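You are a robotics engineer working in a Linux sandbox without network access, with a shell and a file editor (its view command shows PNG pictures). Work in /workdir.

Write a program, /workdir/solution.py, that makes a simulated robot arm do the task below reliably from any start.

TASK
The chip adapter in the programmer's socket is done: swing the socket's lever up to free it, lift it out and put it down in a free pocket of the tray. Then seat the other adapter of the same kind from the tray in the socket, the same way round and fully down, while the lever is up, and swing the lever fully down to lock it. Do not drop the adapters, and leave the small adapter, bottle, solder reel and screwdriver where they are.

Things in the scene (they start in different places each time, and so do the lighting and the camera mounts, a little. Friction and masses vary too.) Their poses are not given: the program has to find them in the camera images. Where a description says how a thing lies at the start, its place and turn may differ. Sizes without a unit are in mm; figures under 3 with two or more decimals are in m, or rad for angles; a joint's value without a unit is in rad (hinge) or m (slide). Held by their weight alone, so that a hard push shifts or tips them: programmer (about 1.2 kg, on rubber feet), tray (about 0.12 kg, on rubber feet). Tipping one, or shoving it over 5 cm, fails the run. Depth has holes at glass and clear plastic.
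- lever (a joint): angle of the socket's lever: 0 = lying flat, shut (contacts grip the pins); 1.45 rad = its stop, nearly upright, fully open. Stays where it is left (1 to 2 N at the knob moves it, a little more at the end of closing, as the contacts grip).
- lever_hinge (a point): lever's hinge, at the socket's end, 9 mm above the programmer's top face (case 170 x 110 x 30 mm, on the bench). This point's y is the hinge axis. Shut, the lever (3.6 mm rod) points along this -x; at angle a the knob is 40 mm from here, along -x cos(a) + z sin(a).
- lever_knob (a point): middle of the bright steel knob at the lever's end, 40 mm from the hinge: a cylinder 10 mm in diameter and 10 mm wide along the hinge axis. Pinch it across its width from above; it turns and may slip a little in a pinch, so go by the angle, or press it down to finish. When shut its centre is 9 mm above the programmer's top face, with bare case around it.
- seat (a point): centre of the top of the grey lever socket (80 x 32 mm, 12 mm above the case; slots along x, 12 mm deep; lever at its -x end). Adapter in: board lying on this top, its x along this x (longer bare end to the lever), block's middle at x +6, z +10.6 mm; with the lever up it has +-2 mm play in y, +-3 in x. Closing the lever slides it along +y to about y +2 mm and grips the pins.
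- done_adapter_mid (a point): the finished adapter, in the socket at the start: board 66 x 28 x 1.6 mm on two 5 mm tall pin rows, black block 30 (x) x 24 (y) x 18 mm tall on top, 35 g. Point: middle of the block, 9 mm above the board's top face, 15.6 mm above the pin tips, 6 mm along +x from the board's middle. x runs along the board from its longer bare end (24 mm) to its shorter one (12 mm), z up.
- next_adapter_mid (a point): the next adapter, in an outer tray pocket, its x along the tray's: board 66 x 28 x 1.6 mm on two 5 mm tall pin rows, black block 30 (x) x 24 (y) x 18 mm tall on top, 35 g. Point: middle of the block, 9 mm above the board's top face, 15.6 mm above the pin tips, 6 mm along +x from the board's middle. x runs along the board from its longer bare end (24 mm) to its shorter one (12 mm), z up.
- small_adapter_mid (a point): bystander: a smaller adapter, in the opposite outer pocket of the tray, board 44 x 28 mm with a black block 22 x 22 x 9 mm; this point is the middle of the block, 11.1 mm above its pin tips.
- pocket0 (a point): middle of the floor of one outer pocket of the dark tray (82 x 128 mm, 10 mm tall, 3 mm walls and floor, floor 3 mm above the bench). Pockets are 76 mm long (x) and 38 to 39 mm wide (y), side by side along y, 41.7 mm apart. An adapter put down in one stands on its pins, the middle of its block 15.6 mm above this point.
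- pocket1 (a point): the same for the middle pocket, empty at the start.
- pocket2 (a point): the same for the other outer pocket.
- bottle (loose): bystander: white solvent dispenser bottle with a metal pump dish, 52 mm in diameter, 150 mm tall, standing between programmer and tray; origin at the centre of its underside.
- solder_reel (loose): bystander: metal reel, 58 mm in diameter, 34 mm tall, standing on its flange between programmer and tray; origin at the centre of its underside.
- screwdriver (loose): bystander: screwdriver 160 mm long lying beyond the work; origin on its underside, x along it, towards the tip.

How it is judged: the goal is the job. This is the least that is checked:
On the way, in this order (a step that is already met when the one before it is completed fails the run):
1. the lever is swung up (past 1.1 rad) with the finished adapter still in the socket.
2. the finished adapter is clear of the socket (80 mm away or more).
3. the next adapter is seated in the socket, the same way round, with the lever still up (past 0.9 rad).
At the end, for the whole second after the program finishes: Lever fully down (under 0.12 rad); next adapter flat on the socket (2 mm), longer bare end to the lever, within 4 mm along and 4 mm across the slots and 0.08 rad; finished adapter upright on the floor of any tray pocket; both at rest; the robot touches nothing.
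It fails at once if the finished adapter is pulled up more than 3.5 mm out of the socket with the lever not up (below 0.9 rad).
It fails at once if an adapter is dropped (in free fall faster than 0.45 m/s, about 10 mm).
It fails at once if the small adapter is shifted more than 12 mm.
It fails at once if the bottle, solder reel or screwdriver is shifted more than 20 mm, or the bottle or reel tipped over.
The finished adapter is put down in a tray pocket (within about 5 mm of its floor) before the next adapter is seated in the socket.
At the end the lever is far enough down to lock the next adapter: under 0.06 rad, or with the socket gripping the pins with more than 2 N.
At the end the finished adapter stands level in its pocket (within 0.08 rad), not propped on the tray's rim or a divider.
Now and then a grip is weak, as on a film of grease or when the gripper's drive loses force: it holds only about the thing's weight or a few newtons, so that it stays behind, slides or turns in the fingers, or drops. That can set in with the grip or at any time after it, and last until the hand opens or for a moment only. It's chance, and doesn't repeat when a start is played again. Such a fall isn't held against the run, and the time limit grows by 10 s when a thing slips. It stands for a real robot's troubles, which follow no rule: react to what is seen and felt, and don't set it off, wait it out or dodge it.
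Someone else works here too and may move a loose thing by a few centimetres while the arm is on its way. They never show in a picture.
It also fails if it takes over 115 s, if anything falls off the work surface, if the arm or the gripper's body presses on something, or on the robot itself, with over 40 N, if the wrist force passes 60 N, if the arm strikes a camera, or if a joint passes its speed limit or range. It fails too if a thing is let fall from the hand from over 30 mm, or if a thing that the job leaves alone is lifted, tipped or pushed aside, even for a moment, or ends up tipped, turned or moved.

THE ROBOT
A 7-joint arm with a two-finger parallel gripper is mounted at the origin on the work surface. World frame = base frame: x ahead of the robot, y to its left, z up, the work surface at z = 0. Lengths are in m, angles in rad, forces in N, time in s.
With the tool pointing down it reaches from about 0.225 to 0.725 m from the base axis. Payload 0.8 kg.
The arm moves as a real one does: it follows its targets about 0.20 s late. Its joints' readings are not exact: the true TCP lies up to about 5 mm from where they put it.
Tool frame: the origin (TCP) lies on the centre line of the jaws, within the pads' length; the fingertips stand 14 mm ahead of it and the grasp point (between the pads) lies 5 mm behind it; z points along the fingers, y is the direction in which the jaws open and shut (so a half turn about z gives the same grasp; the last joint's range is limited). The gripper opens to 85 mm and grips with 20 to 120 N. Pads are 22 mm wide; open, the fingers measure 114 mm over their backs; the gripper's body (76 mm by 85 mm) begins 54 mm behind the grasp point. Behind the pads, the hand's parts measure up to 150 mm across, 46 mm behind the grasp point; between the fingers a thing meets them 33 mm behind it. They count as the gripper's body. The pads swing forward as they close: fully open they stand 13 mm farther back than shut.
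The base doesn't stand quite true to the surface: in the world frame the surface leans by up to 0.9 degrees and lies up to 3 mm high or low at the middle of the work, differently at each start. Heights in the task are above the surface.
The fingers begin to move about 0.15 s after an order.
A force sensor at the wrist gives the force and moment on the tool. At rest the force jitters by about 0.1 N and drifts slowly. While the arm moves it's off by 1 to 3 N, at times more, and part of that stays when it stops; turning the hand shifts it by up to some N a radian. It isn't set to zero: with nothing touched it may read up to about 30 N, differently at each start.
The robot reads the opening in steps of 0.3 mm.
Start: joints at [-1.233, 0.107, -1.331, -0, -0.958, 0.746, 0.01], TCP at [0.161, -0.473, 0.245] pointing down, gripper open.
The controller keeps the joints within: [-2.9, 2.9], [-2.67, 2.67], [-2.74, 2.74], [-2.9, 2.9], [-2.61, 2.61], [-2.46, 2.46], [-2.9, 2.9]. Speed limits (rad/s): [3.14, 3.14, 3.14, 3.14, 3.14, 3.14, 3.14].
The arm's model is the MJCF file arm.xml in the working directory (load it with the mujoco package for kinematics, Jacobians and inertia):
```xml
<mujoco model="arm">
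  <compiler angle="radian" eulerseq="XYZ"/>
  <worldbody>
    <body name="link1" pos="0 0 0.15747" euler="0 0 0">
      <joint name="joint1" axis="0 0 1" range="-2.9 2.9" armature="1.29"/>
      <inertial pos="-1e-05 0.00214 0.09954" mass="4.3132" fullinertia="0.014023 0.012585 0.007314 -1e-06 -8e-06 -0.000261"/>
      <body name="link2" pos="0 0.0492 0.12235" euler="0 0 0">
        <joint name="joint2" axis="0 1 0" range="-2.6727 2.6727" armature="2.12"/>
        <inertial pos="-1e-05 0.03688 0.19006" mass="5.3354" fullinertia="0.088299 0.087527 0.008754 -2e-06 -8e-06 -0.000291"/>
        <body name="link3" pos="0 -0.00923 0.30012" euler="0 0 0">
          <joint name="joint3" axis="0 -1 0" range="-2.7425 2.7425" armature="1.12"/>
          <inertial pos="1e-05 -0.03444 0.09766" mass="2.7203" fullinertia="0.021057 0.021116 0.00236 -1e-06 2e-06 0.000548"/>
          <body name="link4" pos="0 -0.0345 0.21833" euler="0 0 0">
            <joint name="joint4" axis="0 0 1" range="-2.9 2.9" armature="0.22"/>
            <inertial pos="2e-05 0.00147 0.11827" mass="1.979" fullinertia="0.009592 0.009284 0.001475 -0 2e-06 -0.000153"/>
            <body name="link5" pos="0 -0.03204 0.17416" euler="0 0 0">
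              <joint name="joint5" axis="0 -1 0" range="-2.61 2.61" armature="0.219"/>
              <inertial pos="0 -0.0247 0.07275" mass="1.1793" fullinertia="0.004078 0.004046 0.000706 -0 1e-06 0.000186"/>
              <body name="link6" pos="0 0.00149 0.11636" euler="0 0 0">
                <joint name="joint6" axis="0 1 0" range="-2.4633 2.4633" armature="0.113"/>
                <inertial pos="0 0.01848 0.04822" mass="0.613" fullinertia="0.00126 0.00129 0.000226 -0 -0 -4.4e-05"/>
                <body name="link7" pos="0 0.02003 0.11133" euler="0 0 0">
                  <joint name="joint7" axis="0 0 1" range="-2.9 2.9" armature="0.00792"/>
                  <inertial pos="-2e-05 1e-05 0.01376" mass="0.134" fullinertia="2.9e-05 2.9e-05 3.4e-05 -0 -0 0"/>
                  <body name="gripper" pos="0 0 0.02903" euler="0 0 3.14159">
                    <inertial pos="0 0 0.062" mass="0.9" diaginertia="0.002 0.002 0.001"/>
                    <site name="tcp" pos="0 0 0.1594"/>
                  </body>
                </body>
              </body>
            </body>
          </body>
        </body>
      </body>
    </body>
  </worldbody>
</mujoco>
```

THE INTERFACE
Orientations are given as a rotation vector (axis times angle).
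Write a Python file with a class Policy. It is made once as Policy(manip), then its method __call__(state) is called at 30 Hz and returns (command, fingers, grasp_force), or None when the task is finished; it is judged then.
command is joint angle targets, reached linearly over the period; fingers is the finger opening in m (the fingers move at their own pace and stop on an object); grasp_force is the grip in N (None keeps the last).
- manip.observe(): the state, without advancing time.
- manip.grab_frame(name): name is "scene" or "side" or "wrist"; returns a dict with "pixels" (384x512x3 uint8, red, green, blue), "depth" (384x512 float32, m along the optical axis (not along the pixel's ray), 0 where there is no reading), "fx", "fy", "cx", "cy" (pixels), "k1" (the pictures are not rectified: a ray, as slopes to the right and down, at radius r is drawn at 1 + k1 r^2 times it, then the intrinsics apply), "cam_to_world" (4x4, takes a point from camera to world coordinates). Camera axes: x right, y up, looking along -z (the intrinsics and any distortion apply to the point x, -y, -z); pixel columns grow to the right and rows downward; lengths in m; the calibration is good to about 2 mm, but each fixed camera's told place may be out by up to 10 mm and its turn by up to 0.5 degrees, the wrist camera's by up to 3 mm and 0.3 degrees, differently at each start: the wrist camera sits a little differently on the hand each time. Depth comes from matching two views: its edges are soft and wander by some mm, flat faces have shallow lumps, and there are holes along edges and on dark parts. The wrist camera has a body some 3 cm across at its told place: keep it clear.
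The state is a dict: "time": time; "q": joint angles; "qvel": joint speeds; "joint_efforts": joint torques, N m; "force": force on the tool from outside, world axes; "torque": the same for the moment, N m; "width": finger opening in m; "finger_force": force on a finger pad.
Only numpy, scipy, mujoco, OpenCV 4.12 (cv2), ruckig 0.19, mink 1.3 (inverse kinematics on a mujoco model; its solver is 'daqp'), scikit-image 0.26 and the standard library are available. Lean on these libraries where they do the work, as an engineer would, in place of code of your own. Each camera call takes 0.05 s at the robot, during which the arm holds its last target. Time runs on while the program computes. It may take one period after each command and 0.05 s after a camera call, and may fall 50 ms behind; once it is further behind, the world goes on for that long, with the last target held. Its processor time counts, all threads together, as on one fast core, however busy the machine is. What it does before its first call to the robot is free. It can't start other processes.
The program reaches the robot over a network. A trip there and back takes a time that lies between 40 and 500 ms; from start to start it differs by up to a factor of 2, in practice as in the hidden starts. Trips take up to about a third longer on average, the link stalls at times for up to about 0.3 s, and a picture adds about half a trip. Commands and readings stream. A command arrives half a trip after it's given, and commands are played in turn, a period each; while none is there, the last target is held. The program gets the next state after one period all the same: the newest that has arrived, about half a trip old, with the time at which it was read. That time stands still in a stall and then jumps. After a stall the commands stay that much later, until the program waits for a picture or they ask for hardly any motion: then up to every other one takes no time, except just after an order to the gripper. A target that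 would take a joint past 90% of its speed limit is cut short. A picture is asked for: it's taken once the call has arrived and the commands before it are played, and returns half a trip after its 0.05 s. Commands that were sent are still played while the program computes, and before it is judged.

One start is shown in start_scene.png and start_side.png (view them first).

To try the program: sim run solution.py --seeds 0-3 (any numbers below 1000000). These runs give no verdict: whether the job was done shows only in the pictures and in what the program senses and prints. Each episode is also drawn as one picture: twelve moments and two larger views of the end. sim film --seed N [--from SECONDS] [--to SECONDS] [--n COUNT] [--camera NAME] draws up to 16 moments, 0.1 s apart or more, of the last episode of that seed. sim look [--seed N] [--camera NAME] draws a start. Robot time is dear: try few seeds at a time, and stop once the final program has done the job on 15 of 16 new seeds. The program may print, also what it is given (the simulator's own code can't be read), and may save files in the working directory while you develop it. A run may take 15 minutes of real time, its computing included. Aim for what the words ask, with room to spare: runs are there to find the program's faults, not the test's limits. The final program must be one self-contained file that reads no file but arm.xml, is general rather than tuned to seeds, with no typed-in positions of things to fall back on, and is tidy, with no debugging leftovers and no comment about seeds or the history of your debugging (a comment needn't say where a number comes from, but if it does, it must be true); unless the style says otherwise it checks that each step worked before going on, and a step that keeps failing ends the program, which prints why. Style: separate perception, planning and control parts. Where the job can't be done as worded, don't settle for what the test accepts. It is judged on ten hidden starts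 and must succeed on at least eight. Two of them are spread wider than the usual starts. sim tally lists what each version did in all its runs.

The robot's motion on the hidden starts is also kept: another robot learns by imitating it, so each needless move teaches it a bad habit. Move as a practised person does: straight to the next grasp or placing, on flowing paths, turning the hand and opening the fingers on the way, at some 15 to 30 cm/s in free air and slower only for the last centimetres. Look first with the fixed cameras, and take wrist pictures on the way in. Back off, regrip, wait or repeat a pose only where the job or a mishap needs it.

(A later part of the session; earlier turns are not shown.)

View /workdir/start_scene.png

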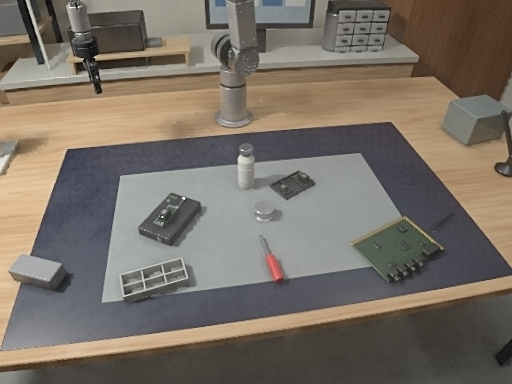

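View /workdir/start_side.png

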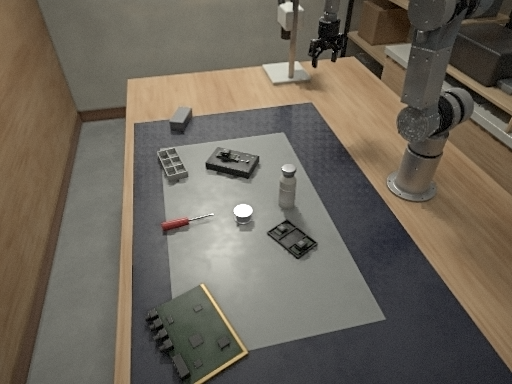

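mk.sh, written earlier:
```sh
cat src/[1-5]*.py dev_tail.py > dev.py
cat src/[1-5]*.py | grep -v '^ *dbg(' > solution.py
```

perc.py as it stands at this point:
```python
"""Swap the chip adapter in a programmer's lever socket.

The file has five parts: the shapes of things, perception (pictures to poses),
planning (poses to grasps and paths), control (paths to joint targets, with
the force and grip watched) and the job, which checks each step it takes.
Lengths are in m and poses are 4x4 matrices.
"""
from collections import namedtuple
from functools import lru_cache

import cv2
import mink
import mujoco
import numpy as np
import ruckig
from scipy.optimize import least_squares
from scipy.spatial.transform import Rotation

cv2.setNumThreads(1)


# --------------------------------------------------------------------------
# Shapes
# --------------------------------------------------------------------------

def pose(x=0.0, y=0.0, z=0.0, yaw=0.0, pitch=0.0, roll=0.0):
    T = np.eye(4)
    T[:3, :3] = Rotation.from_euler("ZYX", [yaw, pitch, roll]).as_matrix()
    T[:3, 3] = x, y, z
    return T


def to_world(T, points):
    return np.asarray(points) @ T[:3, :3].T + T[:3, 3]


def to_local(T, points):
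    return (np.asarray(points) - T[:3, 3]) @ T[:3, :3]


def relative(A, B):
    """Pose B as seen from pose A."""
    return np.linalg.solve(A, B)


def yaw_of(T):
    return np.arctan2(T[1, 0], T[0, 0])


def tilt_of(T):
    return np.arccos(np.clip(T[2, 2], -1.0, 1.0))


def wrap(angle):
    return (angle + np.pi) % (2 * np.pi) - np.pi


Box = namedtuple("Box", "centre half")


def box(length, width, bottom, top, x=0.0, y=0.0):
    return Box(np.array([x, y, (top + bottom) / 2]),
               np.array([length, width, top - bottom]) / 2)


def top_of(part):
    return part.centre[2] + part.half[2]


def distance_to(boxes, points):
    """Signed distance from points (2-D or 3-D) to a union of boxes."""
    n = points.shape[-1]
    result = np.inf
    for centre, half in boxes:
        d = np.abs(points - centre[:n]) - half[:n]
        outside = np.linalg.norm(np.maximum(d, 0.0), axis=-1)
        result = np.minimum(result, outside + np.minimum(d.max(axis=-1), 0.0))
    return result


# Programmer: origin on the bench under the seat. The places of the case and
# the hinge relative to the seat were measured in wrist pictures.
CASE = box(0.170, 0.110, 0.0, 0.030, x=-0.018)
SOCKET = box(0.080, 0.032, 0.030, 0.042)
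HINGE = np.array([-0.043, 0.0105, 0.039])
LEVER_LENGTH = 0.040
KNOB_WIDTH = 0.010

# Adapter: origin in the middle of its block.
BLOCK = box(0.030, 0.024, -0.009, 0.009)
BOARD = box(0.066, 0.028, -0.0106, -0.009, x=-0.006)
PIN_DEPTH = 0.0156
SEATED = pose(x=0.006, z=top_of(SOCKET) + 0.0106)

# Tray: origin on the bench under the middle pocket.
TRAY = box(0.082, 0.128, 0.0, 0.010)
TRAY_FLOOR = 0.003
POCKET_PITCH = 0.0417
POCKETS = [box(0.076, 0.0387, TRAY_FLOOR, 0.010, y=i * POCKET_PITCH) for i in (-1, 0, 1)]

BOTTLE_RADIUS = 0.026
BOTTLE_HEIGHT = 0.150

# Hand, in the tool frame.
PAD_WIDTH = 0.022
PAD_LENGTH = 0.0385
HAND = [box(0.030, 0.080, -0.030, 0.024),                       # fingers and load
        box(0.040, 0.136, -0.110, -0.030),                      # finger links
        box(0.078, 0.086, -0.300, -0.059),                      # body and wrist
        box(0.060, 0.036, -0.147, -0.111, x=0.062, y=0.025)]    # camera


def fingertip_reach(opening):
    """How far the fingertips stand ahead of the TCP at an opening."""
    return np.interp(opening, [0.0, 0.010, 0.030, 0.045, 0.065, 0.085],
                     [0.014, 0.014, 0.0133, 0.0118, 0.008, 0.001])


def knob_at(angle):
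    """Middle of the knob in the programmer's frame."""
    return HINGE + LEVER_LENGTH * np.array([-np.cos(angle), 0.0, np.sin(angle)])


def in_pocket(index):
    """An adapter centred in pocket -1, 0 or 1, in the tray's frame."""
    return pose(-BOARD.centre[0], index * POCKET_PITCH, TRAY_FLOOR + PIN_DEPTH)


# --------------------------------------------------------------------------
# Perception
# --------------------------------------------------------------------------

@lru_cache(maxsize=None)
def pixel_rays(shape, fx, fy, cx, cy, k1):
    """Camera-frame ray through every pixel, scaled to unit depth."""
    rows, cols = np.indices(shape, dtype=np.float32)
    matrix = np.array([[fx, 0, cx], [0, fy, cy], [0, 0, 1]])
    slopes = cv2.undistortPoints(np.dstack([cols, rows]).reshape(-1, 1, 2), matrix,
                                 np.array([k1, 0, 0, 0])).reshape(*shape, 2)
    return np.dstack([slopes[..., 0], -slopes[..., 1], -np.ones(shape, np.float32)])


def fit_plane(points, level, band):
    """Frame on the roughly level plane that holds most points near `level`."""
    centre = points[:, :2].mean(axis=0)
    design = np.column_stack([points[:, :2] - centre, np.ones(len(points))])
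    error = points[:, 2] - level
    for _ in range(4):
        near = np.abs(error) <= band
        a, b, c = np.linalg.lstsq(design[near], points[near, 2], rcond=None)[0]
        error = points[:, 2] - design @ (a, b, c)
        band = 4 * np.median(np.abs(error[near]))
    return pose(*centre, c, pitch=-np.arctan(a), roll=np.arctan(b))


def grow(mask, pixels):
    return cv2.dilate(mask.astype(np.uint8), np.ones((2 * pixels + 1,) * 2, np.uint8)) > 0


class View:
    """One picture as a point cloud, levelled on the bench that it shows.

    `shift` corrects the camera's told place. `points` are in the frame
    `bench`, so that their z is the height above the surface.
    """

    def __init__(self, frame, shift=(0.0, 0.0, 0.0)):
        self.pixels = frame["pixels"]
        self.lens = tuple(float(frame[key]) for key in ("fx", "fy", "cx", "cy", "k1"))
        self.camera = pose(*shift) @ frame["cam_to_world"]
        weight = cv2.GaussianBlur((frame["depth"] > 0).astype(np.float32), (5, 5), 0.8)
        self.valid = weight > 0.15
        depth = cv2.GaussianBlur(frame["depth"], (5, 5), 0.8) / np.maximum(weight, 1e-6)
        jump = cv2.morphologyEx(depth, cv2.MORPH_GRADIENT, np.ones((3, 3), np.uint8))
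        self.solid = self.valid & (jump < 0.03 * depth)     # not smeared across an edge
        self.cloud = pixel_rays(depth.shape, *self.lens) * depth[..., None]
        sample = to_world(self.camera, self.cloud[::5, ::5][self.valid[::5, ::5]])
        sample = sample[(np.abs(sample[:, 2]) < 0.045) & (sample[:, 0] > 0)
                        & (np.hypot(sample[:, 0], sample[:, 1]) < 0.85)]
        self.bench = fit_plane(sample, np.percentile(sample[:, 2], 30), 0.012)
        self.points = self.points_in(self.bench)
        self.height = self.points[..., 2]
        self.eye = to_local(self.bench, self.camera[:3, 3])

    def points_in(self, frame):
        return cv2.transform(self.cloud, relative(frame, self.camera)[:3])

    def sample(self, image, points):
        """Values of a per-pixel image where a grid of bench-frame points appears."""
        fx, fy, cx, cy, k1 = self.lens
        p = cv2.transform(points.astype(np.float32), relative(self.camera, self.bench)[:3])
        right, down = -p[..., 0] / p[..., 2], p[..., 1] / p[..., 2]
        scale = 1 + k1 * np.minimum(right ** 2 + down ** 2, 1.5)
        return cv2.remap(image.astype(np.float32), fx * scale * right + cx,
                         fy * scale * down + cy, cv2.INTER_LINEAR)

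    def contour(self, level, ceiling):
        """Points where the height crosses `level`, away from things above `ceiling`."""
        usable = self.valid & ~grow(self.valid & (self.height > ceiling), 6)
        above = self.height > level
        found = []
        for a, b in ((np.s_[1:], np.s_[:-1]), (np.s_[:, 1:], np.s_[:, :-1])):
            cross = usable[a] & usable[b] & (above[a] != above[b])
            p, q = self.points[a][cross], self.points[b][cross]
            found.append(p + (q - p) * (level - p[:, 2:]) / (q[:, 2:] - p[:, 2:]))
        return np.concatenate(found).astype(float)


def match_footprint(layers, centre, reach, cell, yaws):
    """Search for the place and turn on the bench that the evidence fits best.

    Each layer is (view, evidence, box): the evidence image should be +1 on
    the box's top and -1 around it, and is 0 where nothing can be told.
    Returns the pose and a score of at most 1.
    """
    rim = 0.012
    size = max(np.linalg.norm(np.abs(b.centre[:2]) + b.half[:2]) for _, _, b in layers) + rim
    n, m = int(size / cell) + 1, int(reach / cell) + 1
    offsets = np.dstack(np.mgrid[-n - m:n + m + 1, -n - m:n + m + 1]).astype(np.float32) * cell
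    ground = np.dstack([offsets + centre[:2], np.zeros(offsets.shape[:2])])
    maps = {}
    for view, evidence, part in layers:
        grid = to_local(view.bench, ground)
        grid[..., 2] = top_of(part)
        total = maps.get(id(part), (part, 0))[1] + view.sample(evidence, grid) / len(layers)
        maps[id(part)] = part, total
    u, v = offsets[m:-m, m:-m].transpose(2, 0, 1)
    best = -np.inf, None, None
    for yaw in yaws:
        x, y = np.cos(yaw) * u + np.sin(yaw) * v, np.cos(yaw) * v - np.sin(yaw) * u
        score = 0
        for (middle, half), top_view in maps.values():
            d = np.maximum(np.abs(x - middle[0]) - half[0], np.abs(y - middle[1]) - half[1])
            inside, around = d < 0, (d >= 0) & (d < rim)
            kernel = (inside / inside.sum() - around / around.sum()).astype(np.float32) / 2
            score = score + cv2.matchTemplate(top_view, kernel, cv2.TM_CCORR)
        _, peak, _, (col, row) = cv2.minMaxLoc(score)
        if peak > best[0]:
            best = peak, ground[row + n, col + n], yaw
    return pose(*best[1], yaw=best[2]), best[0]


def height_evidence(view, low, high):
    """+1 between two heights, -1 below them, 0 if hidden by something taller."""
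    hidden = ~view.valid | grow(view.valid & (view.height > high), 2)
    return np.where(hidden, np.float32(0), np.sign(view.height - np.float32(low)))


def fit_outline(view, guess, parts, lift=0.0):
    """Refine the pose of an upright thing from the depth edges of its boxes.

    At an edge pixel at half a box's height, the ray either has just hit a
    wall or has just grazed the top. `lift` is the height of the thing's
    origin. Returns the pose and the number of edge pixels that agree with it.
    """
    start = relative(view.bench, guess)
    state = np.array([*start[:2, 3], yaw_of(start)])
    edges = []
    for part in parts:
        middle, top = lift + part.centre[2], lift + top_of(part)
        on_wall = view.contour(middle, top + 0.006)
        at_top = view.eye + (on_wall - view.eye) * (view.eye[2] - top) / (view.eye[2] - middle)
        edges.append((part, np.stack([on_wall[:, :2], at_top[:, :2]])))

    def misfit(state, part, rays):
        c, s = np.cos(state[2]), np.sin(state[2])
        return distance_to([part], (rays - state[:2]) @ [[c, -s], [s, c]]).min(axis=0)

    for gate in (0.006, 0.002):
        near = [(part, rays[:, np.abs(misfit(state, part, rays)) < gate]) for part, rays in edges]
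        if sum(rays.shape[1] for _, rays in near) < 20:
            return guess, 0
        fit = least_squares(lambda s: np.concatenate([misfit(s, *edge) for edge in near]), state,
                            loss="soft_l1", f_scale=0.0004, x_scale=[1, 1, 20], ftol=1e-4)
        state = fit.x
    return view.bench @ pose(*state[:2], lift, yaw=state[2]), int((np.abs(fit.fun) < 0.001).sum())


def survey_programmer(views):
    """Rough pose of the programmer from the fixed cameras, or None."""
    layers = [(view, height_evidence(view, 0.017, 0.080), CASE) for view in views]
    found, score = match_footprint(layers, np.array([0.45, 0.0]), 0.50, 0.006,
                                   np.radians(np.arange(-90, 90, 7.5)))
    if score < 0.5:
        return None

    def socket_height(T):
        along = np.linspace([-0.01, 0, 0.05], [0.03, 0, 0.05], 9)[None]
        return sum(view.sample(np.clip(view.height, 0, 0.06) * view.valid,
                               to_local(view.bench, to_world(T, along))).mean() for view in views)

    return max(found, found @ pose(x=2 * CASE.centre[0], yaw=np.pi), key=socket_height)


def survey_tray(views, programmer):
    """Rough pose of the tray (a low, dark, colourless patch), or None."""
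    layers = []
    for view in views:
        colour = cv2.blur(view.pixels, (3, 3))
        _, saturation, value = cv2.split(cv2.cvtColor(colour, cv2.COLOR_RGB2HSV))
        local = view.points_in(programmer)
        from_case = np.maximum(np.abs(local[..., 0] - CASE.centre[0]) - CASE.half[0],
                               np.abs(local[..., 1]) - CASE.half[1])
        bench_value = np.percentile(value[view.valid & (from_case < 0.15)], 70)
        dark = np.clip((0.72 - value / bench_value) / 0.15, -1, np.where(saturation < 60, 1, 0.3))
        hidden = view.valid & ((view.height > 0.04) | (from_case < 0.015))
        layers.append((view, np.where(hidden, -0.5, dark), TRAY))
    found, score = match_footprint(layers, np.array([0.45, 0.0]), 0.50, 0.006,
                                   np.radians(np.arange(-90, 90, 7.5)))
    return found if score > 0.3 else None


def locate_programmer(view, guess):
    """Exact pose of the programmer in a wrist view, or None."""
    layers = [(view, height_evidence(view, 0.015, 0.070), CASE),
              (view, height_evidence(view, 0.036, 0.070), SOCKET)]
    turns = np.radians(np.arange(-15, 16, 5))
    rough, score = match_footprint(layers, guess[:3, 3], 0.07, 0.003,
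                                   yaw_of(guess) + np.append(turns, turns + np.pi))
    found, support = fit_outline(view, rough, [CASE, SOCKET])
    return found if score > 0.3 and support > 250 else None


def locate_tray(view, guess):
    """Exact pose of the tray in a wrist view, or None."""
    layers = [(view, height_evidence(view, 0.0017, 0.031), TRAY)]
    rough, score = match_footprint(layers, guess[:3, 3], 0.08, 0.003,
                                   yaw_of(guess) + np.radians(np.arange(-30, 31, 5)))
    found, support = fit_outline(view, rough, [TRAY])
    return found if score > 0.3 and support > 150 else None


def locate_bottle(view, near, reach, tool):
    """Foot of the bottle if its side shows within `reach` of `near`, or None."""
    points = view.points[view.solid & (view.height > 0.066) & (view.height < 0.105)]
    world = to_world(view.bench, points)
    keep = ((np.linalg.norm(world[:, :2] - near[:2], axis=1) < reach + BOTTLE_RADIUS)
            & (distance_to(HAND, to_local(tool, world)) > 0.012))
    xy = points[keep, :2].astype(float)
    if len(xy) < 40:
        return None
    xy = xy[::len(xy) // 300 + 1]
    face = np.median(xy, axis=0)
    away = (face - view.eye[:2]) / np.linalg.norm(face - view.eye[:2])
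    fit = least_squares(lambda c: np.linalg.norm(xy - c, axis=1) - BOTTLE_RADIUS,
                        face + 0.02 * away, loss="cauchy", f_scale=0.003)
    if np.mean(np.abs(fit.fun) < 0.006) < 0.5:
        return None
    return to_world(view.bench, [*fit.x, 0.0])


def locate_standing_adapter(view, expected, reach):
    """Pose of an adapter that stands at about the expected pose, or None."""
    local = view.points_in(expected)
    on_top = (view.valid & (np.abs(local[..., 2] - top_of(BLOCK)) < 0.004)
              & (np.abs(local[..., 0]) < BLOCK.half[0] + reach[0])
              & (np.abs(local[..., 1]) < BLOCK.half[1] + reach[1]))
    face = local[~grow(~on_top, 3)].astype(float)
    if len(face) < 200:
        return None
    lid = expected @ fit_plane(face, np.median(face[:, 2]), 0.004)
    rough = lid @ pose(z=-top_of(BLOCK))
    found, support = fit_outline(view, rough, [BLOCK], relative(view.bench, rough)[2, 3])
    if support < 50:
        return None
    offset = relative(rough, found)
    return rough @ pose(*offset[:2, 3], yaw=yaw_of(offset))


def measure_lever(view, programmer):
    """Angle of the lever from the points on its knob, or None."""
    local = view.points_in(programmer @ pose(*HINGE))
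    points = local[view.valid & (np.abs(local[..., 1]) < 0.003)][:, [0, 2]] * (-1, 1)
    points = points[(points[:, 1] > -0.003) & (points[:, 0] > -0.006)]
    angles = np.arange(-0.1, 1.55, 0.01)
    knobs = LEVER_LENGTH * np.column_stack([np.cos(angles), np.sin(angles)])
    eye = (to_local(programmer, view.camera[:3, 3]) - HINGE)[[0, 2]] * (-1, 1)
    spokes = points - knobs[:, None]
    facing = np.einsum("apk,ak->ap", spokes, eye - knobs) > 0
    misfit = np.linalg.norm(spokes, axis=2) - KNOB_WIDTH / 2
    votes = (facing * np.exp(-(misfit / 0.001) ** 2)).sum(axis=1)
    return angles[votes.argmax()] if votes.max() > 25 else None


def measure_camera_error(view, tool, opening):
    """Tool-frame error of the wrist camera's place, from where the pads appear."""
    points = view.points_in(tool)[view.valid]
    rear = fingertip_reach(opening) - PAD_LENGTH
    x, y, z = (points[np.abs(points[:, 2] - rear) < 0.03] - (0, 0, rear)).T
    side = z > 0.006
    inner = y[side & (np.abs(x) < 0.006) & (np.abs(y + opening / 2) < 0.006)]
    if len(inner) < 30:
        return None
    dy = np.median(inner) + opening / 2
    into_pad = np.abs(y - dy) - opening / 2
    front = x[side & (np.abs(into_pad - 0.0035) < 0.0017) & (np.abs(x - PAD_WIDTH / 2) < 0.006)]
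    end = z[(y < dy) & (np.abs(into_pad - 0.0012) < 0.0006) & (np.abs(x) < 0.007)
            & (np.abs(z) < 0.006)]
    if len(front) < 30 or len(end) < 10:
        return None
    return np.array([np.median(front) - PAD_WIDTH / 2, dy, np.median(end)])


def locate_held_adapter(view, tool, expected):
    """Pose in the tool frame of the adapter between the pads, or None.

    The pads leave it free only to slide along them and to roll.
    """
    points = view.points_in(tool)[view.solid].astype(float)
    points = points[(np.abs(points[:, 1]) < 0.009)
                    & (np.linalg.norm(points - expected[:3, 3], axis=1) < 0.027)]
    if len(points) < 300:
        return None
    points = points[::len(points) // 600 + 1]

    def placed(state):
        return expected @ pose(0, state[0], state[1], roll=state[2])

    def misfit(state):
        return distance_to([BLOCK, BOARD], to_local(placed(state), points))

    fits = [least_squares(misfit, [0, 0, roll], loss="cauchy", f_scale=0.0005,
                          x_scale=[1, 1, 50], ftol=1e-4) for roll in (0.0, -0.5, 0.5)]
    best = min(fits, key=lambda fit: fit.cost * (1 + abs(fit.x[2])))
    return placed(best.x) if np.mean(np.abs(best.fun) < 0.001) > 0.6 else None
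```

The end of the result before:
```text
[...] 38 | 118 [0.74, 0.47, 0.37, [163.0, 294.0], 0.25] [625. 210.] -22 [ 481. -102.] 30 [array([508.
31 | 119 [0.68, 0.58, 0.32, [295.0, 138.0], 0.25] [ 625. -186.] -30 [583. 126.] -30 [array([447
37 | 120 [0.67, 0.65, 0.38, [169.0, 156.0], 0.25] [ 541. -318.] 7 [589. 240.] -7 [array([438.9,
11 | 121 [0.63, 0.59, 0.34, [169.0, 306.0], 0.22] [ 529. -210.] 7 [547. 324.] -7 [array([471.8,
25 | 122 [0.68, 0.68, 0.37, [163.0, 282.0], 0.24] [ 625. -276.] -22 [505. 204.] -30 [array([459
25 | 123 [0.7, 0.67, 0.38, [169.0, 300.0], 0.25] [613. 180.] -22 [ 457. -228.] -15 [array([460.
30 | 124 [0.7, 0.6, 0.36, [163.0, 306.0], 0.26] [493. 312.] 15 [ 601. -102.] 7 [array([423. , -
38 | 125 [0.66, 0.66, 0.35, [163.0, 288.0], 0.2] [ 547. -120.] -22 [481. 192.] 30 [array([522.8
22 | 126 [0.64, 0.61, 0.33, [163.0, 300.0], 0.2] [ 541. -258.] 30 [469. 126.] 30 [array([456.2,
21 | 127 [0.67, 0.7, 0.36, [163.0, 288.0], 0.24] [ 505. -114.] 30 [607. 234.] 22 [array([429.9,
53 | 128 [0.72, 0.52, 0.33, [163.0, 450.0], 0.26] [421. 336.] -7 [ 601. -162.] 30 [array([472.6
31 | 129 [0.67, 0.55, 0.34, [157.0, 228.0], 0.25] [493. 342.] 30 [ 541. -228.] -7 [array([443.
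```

```bash
cd /workdir; sed -i 's/np.where(saturation < 60, 1, 0.3)/np.where(saturation < 60, 1, 0)/' src/2_perc.py; sh mk.sh; cat dev.py inject2.py > devi.py; sim run devi.py --seeds 12-13 | grep -v -E "pinch|swung"; sim run dev.py --seeds 110,117,126 | grep -v -E "pinch|swung"
```

```bash
cd /workdir; sed -n '/^# Control/,$p' solution.py
```

```text
seed 12: ran (46.2 s, 0.74 s of it while the program computed)
  peaks (forces smoothed over 0.04 s; joint_speed as a share of its limit): {'wrist_N': 11.2, 'joint_speed': 0.58}
  printed:
    0.5 survey [457.  228.    0.  -22.5   0.    0. ] [ 481.  -264.     0.   -22.5    0.     0. ] [477.8  -9.6   0. ] [-0.9  0.3  2.8]
    0.5 shifted [489.8 205.1   0.  -30.9   0.    0. ] [ 446.8 -284.8    0.   -16.     0.     0. ]
    INJECT {1: 23, 3: 11, 6: 49}
    4.9 programmer [452.3 219.4  -4.9 -22.8  -0.6  -0.2] None
    6.2 programmer [452.6 218.9  -4.9 -22.8  -0.6  -0.2] 0.02
    12.4 programmer [452.1 219.6  -4.8 -22.8  -0.4  -0.5] 0.06
    The lever is not up yet.
    14.5 programmer [452.6 218.9  -4.9 -22.7  -0.6  -0.2] 0.07
    20.6 programmer [452.1 219.7  -4.8 -22.7  -0.4  -0.5] 1.31
    20.6 resting [ 1.   2.2 -0.3  4.1  0.1 -0.8]
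    22.4 grip 0.0296 29.8213
    26.2 tray [ 470.5 -272.1   -1.2  -27.3   -0.2   -0.3]
    26.2 held [  0.   -1.1 -13.8   0.    0.    0.7]
    28.1 touch -0.0 [ 0.1  0.  -0.  -0.  -0.   0. ]
    29.8 tray [ 470.2 -271.7   -0.9  -27.2   -0.2   -0.3]
    29.8 resting [ 6.6 -0.  -0.4 -2.7 -0.4 -1.3]
    29.8 resting [ 3.7 -0.1 -0.4  2.7 -0.4 -0.5]
    31.6 grip 0.0292 31.6622
    35.2 programmer [452.2 219.7  -4.9 -22.7  -0.4  -0.5] 1.33
    35.2 held [ 0.  -0.1 -0.1  0.   0.   0.7]
    37.0 touch 0.0002 [ 0.5  0.5  0.2 -0.  -0.1  0.1]
    39.5 programmer [452.3 219.4  -4.9 -22.8  -0.6  -0.2] 1.31
    39.5 resting [ 1.2  0.8 -0.3 -1.  -0.  -0.3]
    44.7 programmer [452.8 219.   -4.9 -22.6  -0.6  -0.2] 0.01
    44.7 resting [ 0.3  1.7 -0.3 -1.3 -0.   0.3]
    Done: the next adapter is locked in and the finished one is in the tray.
    WEAK 8.7667 9.1333 12
    data/r68383.pkl
seed 13: ran (49.19 s, 0.8 s of it while the program computed)
  peaks (forces smoothed over 0.04 s; joint_speed as a share of its limit): {'wrist_N': 11.78, 'joint_speed': 0.52}
  printed:
    0.7 survey [469. 144.   0. -15.   0.   0.] [ 613. -204.    0.  -30.    0.    0.] [502.8 -30.3   0. ] [-0.2 -1.7  2.4]
    0.7 shifted [457.6 182.3   0.  -18.3   0.    0. ] [ 642.4 -231.1    0.   -30.4    0.     0. ]
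    INJECT {1: 21, 3: 8, 6: 61}
    5.1 programmer [470.4 136.6  -0.2 -17.2   0.5  -0.2] 0.01
    6.6 programmer [470.7 136.9  -0.4 -17.    0.5  -0.2] 0.01
    12.9 programmer [470.  137.9  -0.7 -17.    0.7  -0.3] 0.05
    The lever is not up yet.
    15.2 programmer [470.4 136.9  -0.4 -17.    0.5  -0.2] 0.04
    21.4 programmer [470.  137.9  -0.7 -17.    0.8  -0.3] 1.33
    21.4 resting [-0.7  1.3 -0.7 -1.4 -0.6  1.1]
    23.3 grip 0.0292 31.2877
    26.6 tray [ 613.  -209.3   -3.7  -34.9    0.8   -0.4]
    28.2 tray [ 612.8 -209.    -3.8  -34.8    0.9   -0.4]
    28.2 held [  0.   -0.1 -10.3   0.    0.   -1. ]
    30.5 touch -0.0009 [ 0.2  0.  -0.9  0.  -0.   0. ]
    32.4 tray [ 612.4 -209.2   -3.6  -34.7    0.8   -0.4]
    32.4 resting [ 5.4 -0.  -0.7 -0.7 -0.2 -0.2]
    32.4 resting [ 3.1 -0.2 -0.5  0.4 -0.   0.3]
    34.2 grip 0.0292 35.2189
    37.4 programmer [469.8 137.8  -0.6 -17.1   0.8  -0.3] 1.33
    37.4 held [ 0.   0.1 -0.8  0.   0.  -0.1]
    39.7 touch -0.0009 [ 0.4  0.2 -0.9  0.  -0.   0. ]
    42.3 programmer [469.8 137.3  -0.5 -17.1   0.5  -0.2] 1.33
    42.3 resting [ 1.3 -0.1 -0.7 -1.5 -0.5 -0.4]
    47.7 programmer [470.4 137.   -0.4 -17.    0.5  -0.2] 0.02
    47.7 resting [ 0.2  1.6 -0.7  0.2 -0.1  0.6]
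    Done: the next adapter is locked in and the finished one is in the tray.
    WEAK 9.15 23.775 13
    data/r72130.pkl
seed 12 drawn, picture: /workdir/pics/film_58_12.png
seed 13 drawn, picture: /workdir/pics/film_58_13.png
2 run
seed 110: ran (36.67 s, 0.6 s of it while the program computed)
  peaks (forces smoothed over 0.04 s; joint_speed as a share of its limit): {'wrist_N': 11.26, 'joint_speed': 0.53}
  printed:
    0.7 survey [631. 192.   0.   0.   0.   0.] [ 697. -126.    0.   15.    0.    0.] [511.7  10.5   0. ] [1.5 0.1 2.1]
    5.4 programmer [620.  189.2  -0.9  -0.2  -0.7   0.1] 0.02
    11.7 programmer [619.2 189.9  -0.9  -0.2  -0.6  -0.1] 1.33
    11.7 resting [-0.7  1.9 -0.6  0.  -0.2 -0.1]
    13.5 grip 0.0292 33.2016
    16.2 tray [ 688.9 -120.    -1.4   13.4   -0.6   -0.1]
    16.2 held [-0.   0.3 -0.6  0.   0.  -0. ]
    18.5 touch -0.0006 [ 0.2 -0.3 -0.6 -0.  -0.  -0. ]
    20.4 tray [ 688.5 -120.1   -1.2   13.6   -0.6   -0.1]
    20.4 resting [ 5.2 -1.4 -0.5 -0.4  0.1  0.2]
    20.4 resting [ 2.5 -0.3 -0.4  0.7 -0.2  0.4]
    22.3 grip 0.0292 34.674
    24.9 programmer [619.2 189.7  -0.9  -0.2  -0.6  -0. ] 1.32
    24.9 held [-0.   0.5 -0.6  0.   0.  -0.2]
    27.2 touch -0.0005 [ 0.6  0.1 -0.5  0.  -0.1  0. ]
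    29.8 programmer [619.  189.3  -0.9  -0.4  -0.7   0.1] 1.33
    29.8 resting [ 1.3 -0.3 -0.6  1.1 -0.   0.4]
    35.2 programmer [619.6 189.1  -0.9  -0.4  -0.7   0.1] 0.02
    35.2 resting [ 0.5  1.7 -0.5 -0.3  0.  -0.3]
    Done: the next adapter is locked in and the finished one is in the tray.
    data/r10339.pkl
seed 117: ran (41.15 s, 2.03 s of it while the program computed)
  peaks (forces smoothed over 0.04 s; joint_speed as a share of its limit): {'wrist_N': 11.17, 'joint_speed': 0.57}
  printed:
    0.5 survey [481. 204.   0. -15.   0.   0.] [ 529. -108.    0.  -30.    0.    0.] [448.4 -27.9   0. ] [-0.8  0.1 -2.8]
    4.7 programmer [485.3 199.9   0.6 -14.7   0.2   0.3] 0.03
    10.8 programmer [484.5 201.2   0.4 -14.6   0.3   0.4] 1.33
    10.8 resting [ 0.4  2.5 -0.4 -1.6 -0.  -0.7]
    12.6 grip 0.0292 31.6204
    Mishap: the adapter slipped out of the fingers.
    14.1 at [490.6 201.1  76.6]
        blob [491.6 199.   52.3 -16.2   0.1   1.5] 0.9023 0.8297
        blob [ 602.7    0.9   20.5  114.4    0.1 -177.2] 3.0532 0.364
    19.4 grip 0.0292 34.218
    22.1 tray [ 530.7 -106.6   -2.7  -29.3    0.5    0.4]
    22.1 held [-0.  -0.1  0.1  0.   0.  -1.1]
    24.1 touch -0.0002 [ 0.3  0.1 -0.2  0.  -0.   0. ]
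    25.8 tray [ 530.6 -106.5   -2.6  -29.4    0.5    0.3]
    25.8 resting [ 7.3  0.4 -0.4  1.9  0.4 -0.5]
    25.8 resting [ 5.  -0.  -0.4 -0.9 -0.1 -1.6]
    27.5 grip 0.0292 35.2122
    30.1 programmer [484.6 201.4   0.4 -14.4   0.3   0.4] 1.32
    30.1 held [ 0.  -0.4 -0.2  0.   0.   1.3]
    32.0 touch -0.0 [ 0.3  0.2 -0.  -0.  -0.   0. ]
    34.5 programmer [484.2 200.    0.5 -14.6   0.2   0.3] 1.33
    34.5 resting [ 1.8  0.4 -0.3  1.7  0.2 -0.1]
    39.7 programmer [484.4 199.8   0.6 -14.5   0.2   0.3] 0.02
    39.7 resting [ 1.   1.6 -0.4  0.1 -0.5  0.3]
    Done: the next adapter is locked in and the finished one is in the tray.
    WEAK 12.8833 13.15 9
    data/r21539.pkl
seed 126: ran (35.26 s, 0.53 s of it while the program computed)
  peaks (forces smoothed over 0.04 s; joint_speed as a share of its limit): {'wrist_N': 9.55, 'joint_speed': 0.52}
  printed:
    0.5 survey [ 541. -258.    0.   30.    0.    0.] [469. 126.   0.  30.   0.   0.] [456.2  -9.5   0. ] [0.4 0.9 1.2]
    3.7 programmer [ 525.6 -259.    -0.6   32.3    0.4   -0.4] 0.03
    9.8 programmer [ 523.4 -257.9   -0.5   32.     0.5   -0.2] 1.33
    9.8 resting [ 0.8  2.3 -0.7  1.8 -0.1 -0.6]
    11.7 grip 0.0292 31.488
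    15.0 tray [464.5 116.9  -4.2  30.    0.5  -0.4]
    15.0 held [ 0.  -2.1 -0.4  0.   0.  -3.2]
    17.1 touch -0.001 [ 0.3 -0.2 -1.  -0.  -0.  -0. ]
    18.9 tray [464.  117.   -4.3  29.8   0.5  -0.4]
    18.9 resting [ 7.2 -0.4 -0.5  0.9  0.3 -1.1]
    18.9 resting [ 3.8 -0.  -0.5 -0.2  0.5 -1.2]
    20.6 grip 0.0292 34.2855
    24.0 programmer [ 523.4 -257.9   -0.6   32.1    0.5   -0.2] 1.32
    24.0 held [-0.  -0.8 -0.5  0.   0.   1.1]
    26.1 touch -0.0005 [ 0.2 -0.3 -0.5 -0.  -0.  -0. ]
    28.6 programmer [ 523.5 -258.6   -0.6   31.8    0.4   -0.4] 1.34
    28.6 resting [ 1.  -0.7 -0.6  3.4 -0.1  0.2]
    33.8 programmer [ 524.2 -258.4   -0.5   31.8    0.4   -0.4] 0.02
    33.8 resting [-0.5  1.7 -0.7  1.7  0.2 -0.9]
    Done: the next adapter is locked in and the finished one is in the tray.
    data/r15405.pkl
seed 110 drawn, picture: /workdir/pics/film_61_110.png
seed 117 drawn, picture: /workdir/pics/film_61_117.png
seed 126 drawn, picture: /workdir/pics/film_61_126.png
3 run
```

```text
# Control
# --------------------------------------------------------------------------

PERIOD = 1 / 30
FREE_SPEED = 0.28
DESCENT_SPEED = 0.16
NEAR_SPEED = 0.025
SLOW_STRETCH = 0.008
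TOUCH_FORCE = 3.0
BUMP_FORCE = 8.0


class Arm:
    """Moves the arm and the fingers. Its actions are generators of commands."""

    def __init__(self, state):
        self.state = state
        self.model = mujoco.MjModel.from_xml_path("arm.xml")
        self.target = mink.Configuration(self.model, state["q"])
        self.reading = mink.Configuration(self.model)
        self.reach = mink.FrameTask("tcp", "site", position_cost=1.0, orientation_cost=0.3)
        self.posture = mink.PostureTask(self.model, cost=0.003 * np.array([0, 0, 0, 2, 0, 1, 0]))
        self.posture.set_target(state["q"])
        self.limits = [mink.ConfigurationLimit(self.model, min_distance_from_limits=0.04)]
        self.tool = self.measured_tool()
        self.opening = state["width"]
        self.grip_force = 20.0

    def measured_tool(self):
        self.reading.update(self.state["q"])
        return self.reading.get_transform_frame_to_world("tcp", "site").as_matrix()

    def command(self, tool):
        self.tool = tool
        self.reach.set_target(mink.SE3.from_matrix(tool))
        for _ in range(2):
            step = mink.solve_ik(self.target, [self.reach, self.posture], 1.0, "daqp",
                                 damping=1e-5, limits=self.limits)
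            self.target.integrate_inplace(step, 1.0)
        return self.target.q, self.opening, self.grip_force

    def hold(self, seconds):
        for _ in range(round(seconds / PERIOD)):
            yield self.command(self.tool)

    def follow(self, path, speed=FREE_SPEED, first=None, last=None, stop=None):
        """Run along a path, with optional lower speeds for its first and last stretch.

        Returns True if the condition `stop` ended the move early.
        """
        stretch = min(SLOW_STRETCH, path.length / 3)
        legs = [(stretch, first, first)] if first else []
        if last:
            legs.append((path.length - stretch, speed, last))
        legs.append((path.length, last or speed, 0.0))
        if stretch < SLOW_STRETCH:
            legs = [(path.length, min(limit for _, limit, _ in legs), 0.0)]
        planner = ruckig.Ruckig(1, PERIOD)
        now, then = ruckig.InputParameter(1), ruckig.OutputParameter(1)
        now.current_position, now.max_acceleration, now.max_jerk = [0.0], [0.7], [4.0]
        stopped = False
        for end, limit, end_speed in legs:
            now.target_position, now.target_velocity, now.max_velocity = [end], [end_speed], [limit]
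            result = ruckig.Result.Working
            while result == ruckig.Result.Working:
                if not stopped and stop and stop():
                    stopped = True
                    now.control_interface = ruckig.ControlInterface.Velocity
                    now.target_velocity = [0.0]
                result = planner.update(now, then)
                then.pass_to_input(now)
                yield self.command(path.at(then.new_position[0]))
            if stopped:
                return True
        return False

    def move(self, *tools, **options):
        return (yield from self.follow(Path([self.tool, *tools]), **options))

    def force_gauge(self):
        """A function that gives the force on the tool beyond what it reads now."""
        zero = self.state["force"]
        return lambda: self.state["force"] - zero

    def holds(self, width):
        return abs(self.state["width"] - width) < 0.003

    def squeezes(self):
        return self.state["finger_force"] > 0.4 * self.grip_force

    def close(self, width, force):
        """Order the fingers shut on something of this width."""
        yield from self.hold(0.1)
        self.opening, self.grip_force = max(0.0, width - 0.012), force
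        yield self.command(self.tool)

    def await_fingers(self, opening):
        """Wait until the fingers have left an opening and come to rest."""
        steady = self.state
        for _ in range(60):
            if abs(self.state["width"] - steady["width"]) > 0.0004:
                steady = self.state
            elif (abs(steady["width"] - opening) > 0.002
                  and self.state["time"] - steady["time"] > 0.09):
                break
            yield self.command(self.tool)

    def release(self, opening):
        self.opening = opening
        yield from self.hold(0.27)

    def descend(self, goal):
        """Come in to a pose along the fingers; True if they met something first."""
        force = self.force_gauge()
        gap = min(0.07, self.tool[2, 3] - goal[2, 3])
        return (yield from self.move(backed_off(goal, 0.8 * gap), goal, speed=DESCENT_SPEED,
                                     last=NEAR_SPEED, stop=lambda: force()[2] > BUMP_FORCE))

    def touch_down(self, goal, width, beyond):
        """Lower a held thing straight down, at most `beyond` the goal, until it bears.

        Returns the height above the goal at which it did, or None.
        """
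        force = self.force_gauge()

        def height():
            return self.measured_tool()[2, 3] - goal[2, 3]

        def over():
            limit = TOUCH_FORCE if height() < 0.0012 else BUMP_FORCE
            return force()[2] > limit or not self.holds(width)

        above = pose(z=0.8 * (self.tool[2, 3] - goal[2, 3])) @ goal
        stopped = ((yield from self.move(above, pose(z=-0.0005) @ goal, speed=DESCENT_SPEED,
                                         last=NEAR_SPEED, stop=over))
                   or (yield from self.move(pose(z=-beyond) @ goal, speed=0.002, stop=over)))
        return height() if stopped and self.holds(width) else None


# --------------------------------------------------------------------------
# The job
# --------------------------------------------------------------------------

TRIES = 5
LEVER_UP = 1.2          # least angle that is taken as open
LEVER_DOWN = 0.045      # greatest angle that is taken as locked
SWING_UP_TO = 1.43      # the arm yields, so that the lever stops short of these
SWING_DOWN_TO = -0.10
PINCH_FORCE = 20.0
GRIP_FORCE = 30.0
DOWN_TOLERANCE = 0.0018
HOVER = 0.062           # above a grasp or a place, where the wrist camera looks
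SECOND_LOOK = 0.028     # a thing found this far off is measured again from above it


class Mishap(Exception):
    """A step went wrong and may be tried again."""


class GiveUp(Exception):
    """The job cannot go on."""


def required(value, name):
    if value is None:
        raise GiveUp(f"cannot find {name}")
    return value


class Job:
    """The steps of the swap, and what is known of the scene."""

    def __init__(self, manip, arm):
        self.manip, self.arm, self.cameras = manip, arm, Cameras(manip)
        self.view = None            # the latest wrist view
        self.programmer = self.tray = self.bottle = self.clutter = None
        self.lever = 0.0
        self.last_held = None       # where the adapter in work was last seen or held
        self.next_pocket = None
        self.finished = None        # the finished adapter, once it is in the tray

    def run(self):
        try:
            self.survey()
            yield from self.open_lever()
            yield from self.unload()
            yield from self.load()
            yield from self.close_lever()
            print("Done: the next adapter is locked in and the finished one is in the tray.")
        except GiveUp as reason:
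            print(f"Stopped: {reason}.")

    # Looking

    def survey(self):
        views = [self.cameras.fixed(name, self.arm.tool) for name in ("scene", "side")]
        self.arm.state = self.manip.observe()
        self.cameras.calibrate(self.arm.measured_tool(), self.arm.state["width"])
        self.bottle = required(survey_bottle(views), "the bottle")
        self.programmer = required(survey_programmer(views), "the programmer")
        self.tray = required(survey_tray(views, self.programmer), "the tray")
        self.clutter = np.concatenate([raised_points(view, 0.012, 0.01) for view in views])

    def track_bottle(self, view, camera_error=0.0):
        foot = locate_bottle(view, self.bottle, 0.07)
        if foot is not None and np.linalg.norm(foot - self.bottle) > camera_error:
            self.bottle = foot
        self.arm.state = self.manip.observe()

    def look(self):
        yield from self.arm.hold(0.13)
        self.view = self.cameras.wrist()
        self.track_bottle(self.view)

    def see(self, locate, guess, name):
        """Locate a thing with the wrist camera, from higher up if it doesn't show."""
        yield from self.look()
        found = locate(self.view, guess)
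        if found is None:
            yield from self.travel(pose(z=0.08) @ self.arm.tool)
            yield from self.look()
            found = locate(self.view, guess)
        return required(found, f"{name} with the wrist camera")

    def see_programmer(self):
        self.programmer = yield from self.see(locate_programmer, self.programmer, "the programmer")
        self.lever = measure_lever(self.view, self.programmer)

    def see_tray(self):
        self.tray = yield from self.see(locate_tray, self.tray, "the tray")

    def resting_at(self, place, play):
        """The adapter in the latest view if it stands level and fully down at a place."""
        adapter = locate_standing_adapter(self.view, place, np.add(play, 0.004))
        if adapter is None:
            return None
        offset = relative(place, adapter)
        rests = np.all(np.abs(offset[:3, 3]) < (*play, DOWN_TOLERANCE)) and tilt_of(offset) < 0.06
        return adapter if rests else None

    def adapter_in_socket(self):
        return self.resting_at(self.programmer @ SEATED, (0.0045, 0.0035))

    def adapter_in_pocket(self, index):
        """The block lies off a pocket's middle towards the adapter's +x, which gives its turn."""
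        middle = self.tray @ in_pocket(index) @ pose(x=BOARD.centre[0])
        adapter = self.resting_at(middle, (0.013, 0.007))
        if adapter is not None and relative(middle, adapter)[0, 3] < 0:
            return adapter @ pose(yaw=np.pi)
        return adapter

    def known_things(self):
        bottle = box(2.4 * BOTTLE_RADIUS, 2.4 * BOTTLE_RADIUS, 0.0, BOTTLE_HEIGHT)
        things = [(self.programmer, [CASE, SOCKET]), (self.tray, TRAY_PARTS),
                  (self.programmer @ pose(*HINGE, pitch=self.lever or 0.0), [LEVER]),
                  (pose(*self.bottle), [bottle])]
        if self.next_pocket:
            things.append((self.tray @ in_pocket(-self.next_pocket), [SMALL_ADAPTER_ROOM]))
        if self.finished is not None:
            things.append((self.finished, ADAPTER))
        else:
            waiting = [self.adapter_in_pocket(index) for index in (-1, 1)]
            things += [(adapter, ADAPTER) for adapter in waiting if adapter is not None]
        return things

    def search(self, spot):
        """Find the adapter that went astray near a spot, looking ever more widely."""
        yaw = yaw_of(self.arm.tool)
        self.arm.opening = 2 * BLOCK.half[0] + FINGER_ROOM
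        for centre, height in ((spot, 0.18), (spot - 0.05 * self.arm.tool[:3, 0], 0.24),
                               (self.tray[:3, 3], 0.2), (self.programmer[:3, 3], 0.2)):
            yield from self.travel(lookout(centre, yaw, height, self.bottle))
            yield from self.look()
            self.programmer = self.refreshed(locate_programmer, self.programmer, centre)
            self.tray = self.refreshed(locate_tray, self.tray, centre)
            adapter = locate_loose_adapter(self.view, self.known_things())
            if adapter is not None:
                return adapter
        raise GiveUp("cannot find the adapter that went astray")

    def refreshed(self, locate, thing, centre):
        in_sight = np.linalg.norm(thing[:2, 3] - centre[:2]) < 0.10
        found = locate(self.view, thing) if in_sight else None
        return thing if found is None else found

    def obstacles_round(self, adapter):
        near = raised_points(self.view, 0.004, 0.005)
        near = near[distance_to(ADAPTER, to_local(adapter, near)) > 0.004]
        distance = np.linalg.norm(self.clutter - adapter[:3, 3], axis=1)
        return np.concatenate([near, self.clutter[distance > 0.09]])

    # Moving

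    def travel(self, goal, **options):
        """Rise clear of the work, if need be, and go round the bottle to a pose."""
        tool = self.arm.tool
        by_lever = apart(tool, self.programmer) < 0.11
        clear = self.programmer[2, 3] + 0.125 if by_lever else self.tray[2, 3] + 0.095
        if apart(tool, goal) < 0.1:
            clear = min(clear, goal[2, 3])
        leave = [tool, at_height(tool, clear)] if tool[2, 3] < clear - 0.01 else [tool]
        options.setdefault("first", 0.06)
        path = required(route(leave, goal, self.bottle), "a way past the bottle")
        return (yield from self.arm.follow(path, **options))

    # The lever

    def over_knob(self, angle):
        return at_height(backed_off(knob_grasp(self.programmer, angle), 0, -0.01 * np.cos(angle)),
                         self.programmer[2, 3] + 0.135)

    def see_lever(self, angle):
        """Go above the knob, which is at about this angle, and measure the lever."""
        yield from self.travel(self.over_knob(angle))
        yield from self.see_programmer()
        if self.lever is None or apart(self.over_knob(angle), self.arm.tool) > SECOND_LOOK:
            yield from self.travel(backed_off(self.over_knob(0.0), 0.01))
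            yield from self.see_programmer()
        required(self.lever, "the lever's knob")

    def swing_lever(self, end):
        """Pinch the knob and lead it round the hinge. The caller checks the result."""
        arm, start = self.arm, max(0.0, self.lever - 0.01)
        opening = arm.opening = KNOB_WIDTH + FINGER_ROOM
        if (yield from arm.descend(knob_grasp(self.programmer, start))):
            return
        force = arm.force_gauge()
        yield from arm.close(KNOB_WIDTH, PINCH_FORCE)
        yield from arm.await_fingers(opening)
        if arm.holds(KNOB_WIDTH):
            yield from arm.follow(
                Path(lever_swing(self.programmer, start, end)), speed=0.06, last=NEAR_SPEED,
                stop=lambda: not arm.holds(KNOB_WIDTH) or np.linalg.norm(force()) > 25)
            yield from arm.hold(0.3)
        yield from arm.release(opening)

    def press_lever(self):
        """Finish a nearly shut lever with the closed fingertips."""
        self.arm.opening = 0.0
        on_top = backed_off(knob_grasp(self.programmer, 0.0), KNOB_GRIP_DEPTH + KNOB_WIDTH / 2)
        yield from self.arm.descend(backed_off(on_top, -0.002))
        yield from self.arm.hold(0.4)

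    def open_lever(self):
        self.arm.opening = KNOB_WIDTH + FINGER_ROOM
        yield from self.see_lever(0.0)
        for _ in range(TRIES):
            yield from self.swing_lever(SWING_UP_TO)
            seat = self.programmer @ SEATED
            grasp = plan_carry(seat, self.tray_places(), self.arm.tool, self.bottle)
            self.arm.opening = grasp.width + FINGER_ROOM
            yield from self.travel(backed_off(seat @ grasp.offset, HOVER, aside=0.01))
            yield from self.see_programmer()
            if self.lever is not None and self.lever > LEVER_UP:
                return
            print("The lever is not up yet.")
            yield from self.see_lever(self.lever or 0.0)
        raise GiveUp("the lever does not come up")

    def close_lever(self):
        if self.lever is None:
            yield from self.see_lever(0.0)
        for _ in range(TRIES):
            if self.lever > 0.3:
                yield from self.swing_lever(SWING_DOWN_TO)
            else:
                yield from self.press_lever()
            yield from self.see_lever(0.0)
            if self.lever < LEVER_DOWN:
                required(self.adapter_in_socket(), "the next adapter flat in the locked socket")
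                return
            print("The lever is not fully down yet.")
        raise GiveUp("the lever does not go fully down")

    # The adapters

    def pick(self, adapter, grasp):
        arm = self.arm
        opening = arm.opening = grasp.width + FINGER_ROOM
        goal = adapter @ grasp.offset
        if np.linalg.norm(np.delete(coordinates(goal) - coordinates(arm.tool), 2)) > 0.06:
            yield from self.travel(at_height(backed_off(goal, 0.05), self.programmer[2, 3] + 0.125))
        if (yield from arm.descend(goal)):
            raise Mishap("the fingers met something on the way to the adapter")
        for _ in range(TRIES):
            yield from arm.close(grasp.width, GRIP_FORCE)
            self.track_bottle(self.cameras.fixed("scene", arm.tool), camera_error=0.02)
            yield from arm.await_fingers(opening)
            caught = arm.holds(grasp.width)
            if caught and arm.squeezes():
                return
            yield from arm.release(opening)
            if not caught:
                break
            print("The grip is weak: gripping again.")
            yield from arm.await_fingers(arm.state["width"])
        raise Mishap("the fingers did not get hold of the adapter")

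    def carry(self, goal, grasp):
        """Travel with an adapter in the hand, noting where it was last held."""
        def lost():
            if self.arm.holds(grasp.width):
                self.last_held = self.arm.measured_tool()[:3, 3]
                return False
            return True

        if (yield from self.travel(goal, first=NEAR_SPEED, stop=lost)):
            raise Mishap("the adapter slipped out of the fingers")

    def put(self, grasp, place, see_place):
        """Carry the held adapter to a place and let go once it bears there."""
        arm = self.arm
        held = np.linalg.inv(grasp.offset)
        for _ in range(TRIES):
            yield from self.carry(backed_off(place @ grasp.offset, HOVER, aside=0.012), grasp)
            expected, place = place, (yield from see_place())
            held = self.in_hand(grasp, held)
            if apart(expected, place) > SECOND_LOOK:
                continue
            height = yield from arm.touch_down(place @ np.linalg.inv(held), grasp.width, 0.003)
            self.last_held = place[:3, 3]
            if height is None or abs(height) > DOWN_TOLERANCE:
                yield from arm.move(at_height(arm.tool, arm.measured_tool()[2, 3]))
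                yield from self.look()
                held = self.in_hand(grasp, held)
                height = relative(place, self.view.tool @ held)[2, 3]
            if height < DOWN_TOLERANCE:
                yield from arm.release(grasp.width + FINGER_ROOM)
                return
            print("The adapter did not go fully down.")
        raise GiveUp("the adapter does not go down into its place")

    def in_hand(self, grasp, expected):
        if not self.arm.holds(grasp.width):
            raise Mishap("the adapter slipped out of the fingers")
        held = locate_held_adapter(self.view, expected)
        return expected if held is None else held

    def rescue(self, adapter, obstacles):
        """Set a fallen adapter on the bare bench, rolled towards upright."""
        tray = to_world(self.tray, TRAY.half * list(product((-1, 0, 1), (-1, 0, 1), [0])))
        spots = free_spots(self.view.bench, adapter[:3, 3], np.vstack([obstacles, tray]))
        grasp, place = required(plan_rescue(adapter, spots, self.arm.tool, self.bottle, obstacles),
                                "room for the hand round the fallen adapter")
        yield from self.pick(adapter, grasp)
        goal = place @ grasp.offset
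        yield from self.carry(pose(z=0.08) @ backed_off(goal, 0.02), grasp)
        self.last_held = place[:3, 3]
        height = yield from self.arm.touch_down(goal, grasp.width, 0.007)
        yield from self.arm.release(grasp.width + FINGER_ROOM)

    def transfer(self, adapter, origin, places, see_place, move_on, arrived):
        """Bring an adapter from about `origin` to its place, whatever befalls it.

        `places` gives the poses that the grasp must suit, its own place first;
        `see_place` measures that place from above; `move_on` goes to the start
        of the next step and looks; `arrived` finds the adapter in its place.
        """
        self.last_held = origin[:3, 3]
        for _ in range(TRIES + 1):
            astray = adapter is None
            if astray:
                adapter = yield from self.search(self.last_held)
            self.last_held = adapter[:3, 3]
            grasp = plan_carry(adapter, places(), self.arm.tool, self.bottle)
            obstacles = self.obstacles_round(adapter) if astray else None
            try:
                if astray and (tilt_of(adapter) > 0.7 or not is_feasible(
                        adapter @ grasp.offset, grasp.width, self.bottle, obstacles)):
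                    yield from self.rescue(adapter, obstacles)
                else:
                    if arrived() is None or abs(yaw_of(relative(places()[0], adapter))) > 1:
                        yield from self.pick(adapter, grasp)
                        yield from self.put(grasp, places()[0], see_place)
                    yield from move_on()
                    adapter = arrived()
                    if adapter is not None:
                        return adapter
                    print("The adapter does not rest in its place.")
            except Mishap as mishap:
                print(f"Mishap: {mishap}.")
            adapter = None
        raise GiveUp("the adapter cannot be brought to its place")

    def tray_places(self):
        return [self.tray @ in_pocket(index) for index in (0, -1, 1)]

    def socket_places(self):
        return [self.programmer @ SEATED]

    def unload(self):
        def see_pocket():
            yield from self.see_tray()
            near = 1 if to_local(self.tray, self.view.camera[:3, 3])[1] > 0 else -1
            tall = locate_standing_adapter(self.view, self.tray @ in_pocket(near), (0.025, 0.01))
            self.next_pocket = -near if tall is None else near
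            return self.tray @ in_pocket(0)

        def go_to_next():
            waiting = self.tray @ in_pocket(self.next_pocket or 0)
            grasp = plan_carry(waiting, self.socket_places(), self.arm.tool, self.bottle)
            yield from self.travel(backed_off(waiting @ grasp.offset, HOVER, aside=0.01))
            yield from self.see_tray()

        self.finished = yield from self.transfer(
            self.adapter_in_socket(), self.programmer, self.tray_places,
            see_pocket, go_to_next, lambda: self.adapter_in_pocket(0))

    def load(self):
        def see_socket():
            yield from self.see_programmer()
            if self.lever is not None and self.lever < 1.0:
                raise GiveUp("the lever has not stayed up")
            return self.programmer @ SEATED

        def go_to_lever():
            yield from self.travel(self.over_knob(self.lever or LEVER_UP))
            yield from self.see_programmer()

        waiting = (self.adapter_in_pocket(index) for index in (-1, 1))
        yield from self.transfer(
            next((adapter for adapter in waiting if adapter is not None), None), self.tray,
            self.socket_places, see_socket, go_to_lever, self.adapter_in_socket)


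class Policy:
    def __init__(self, manip):
        self.arm = Arm(manip.observe())
        self.commands = Job(manip, self.arm).run()

    def __call__(self, state):
        self.arm.state = state
        return next(self.commands, None)
```

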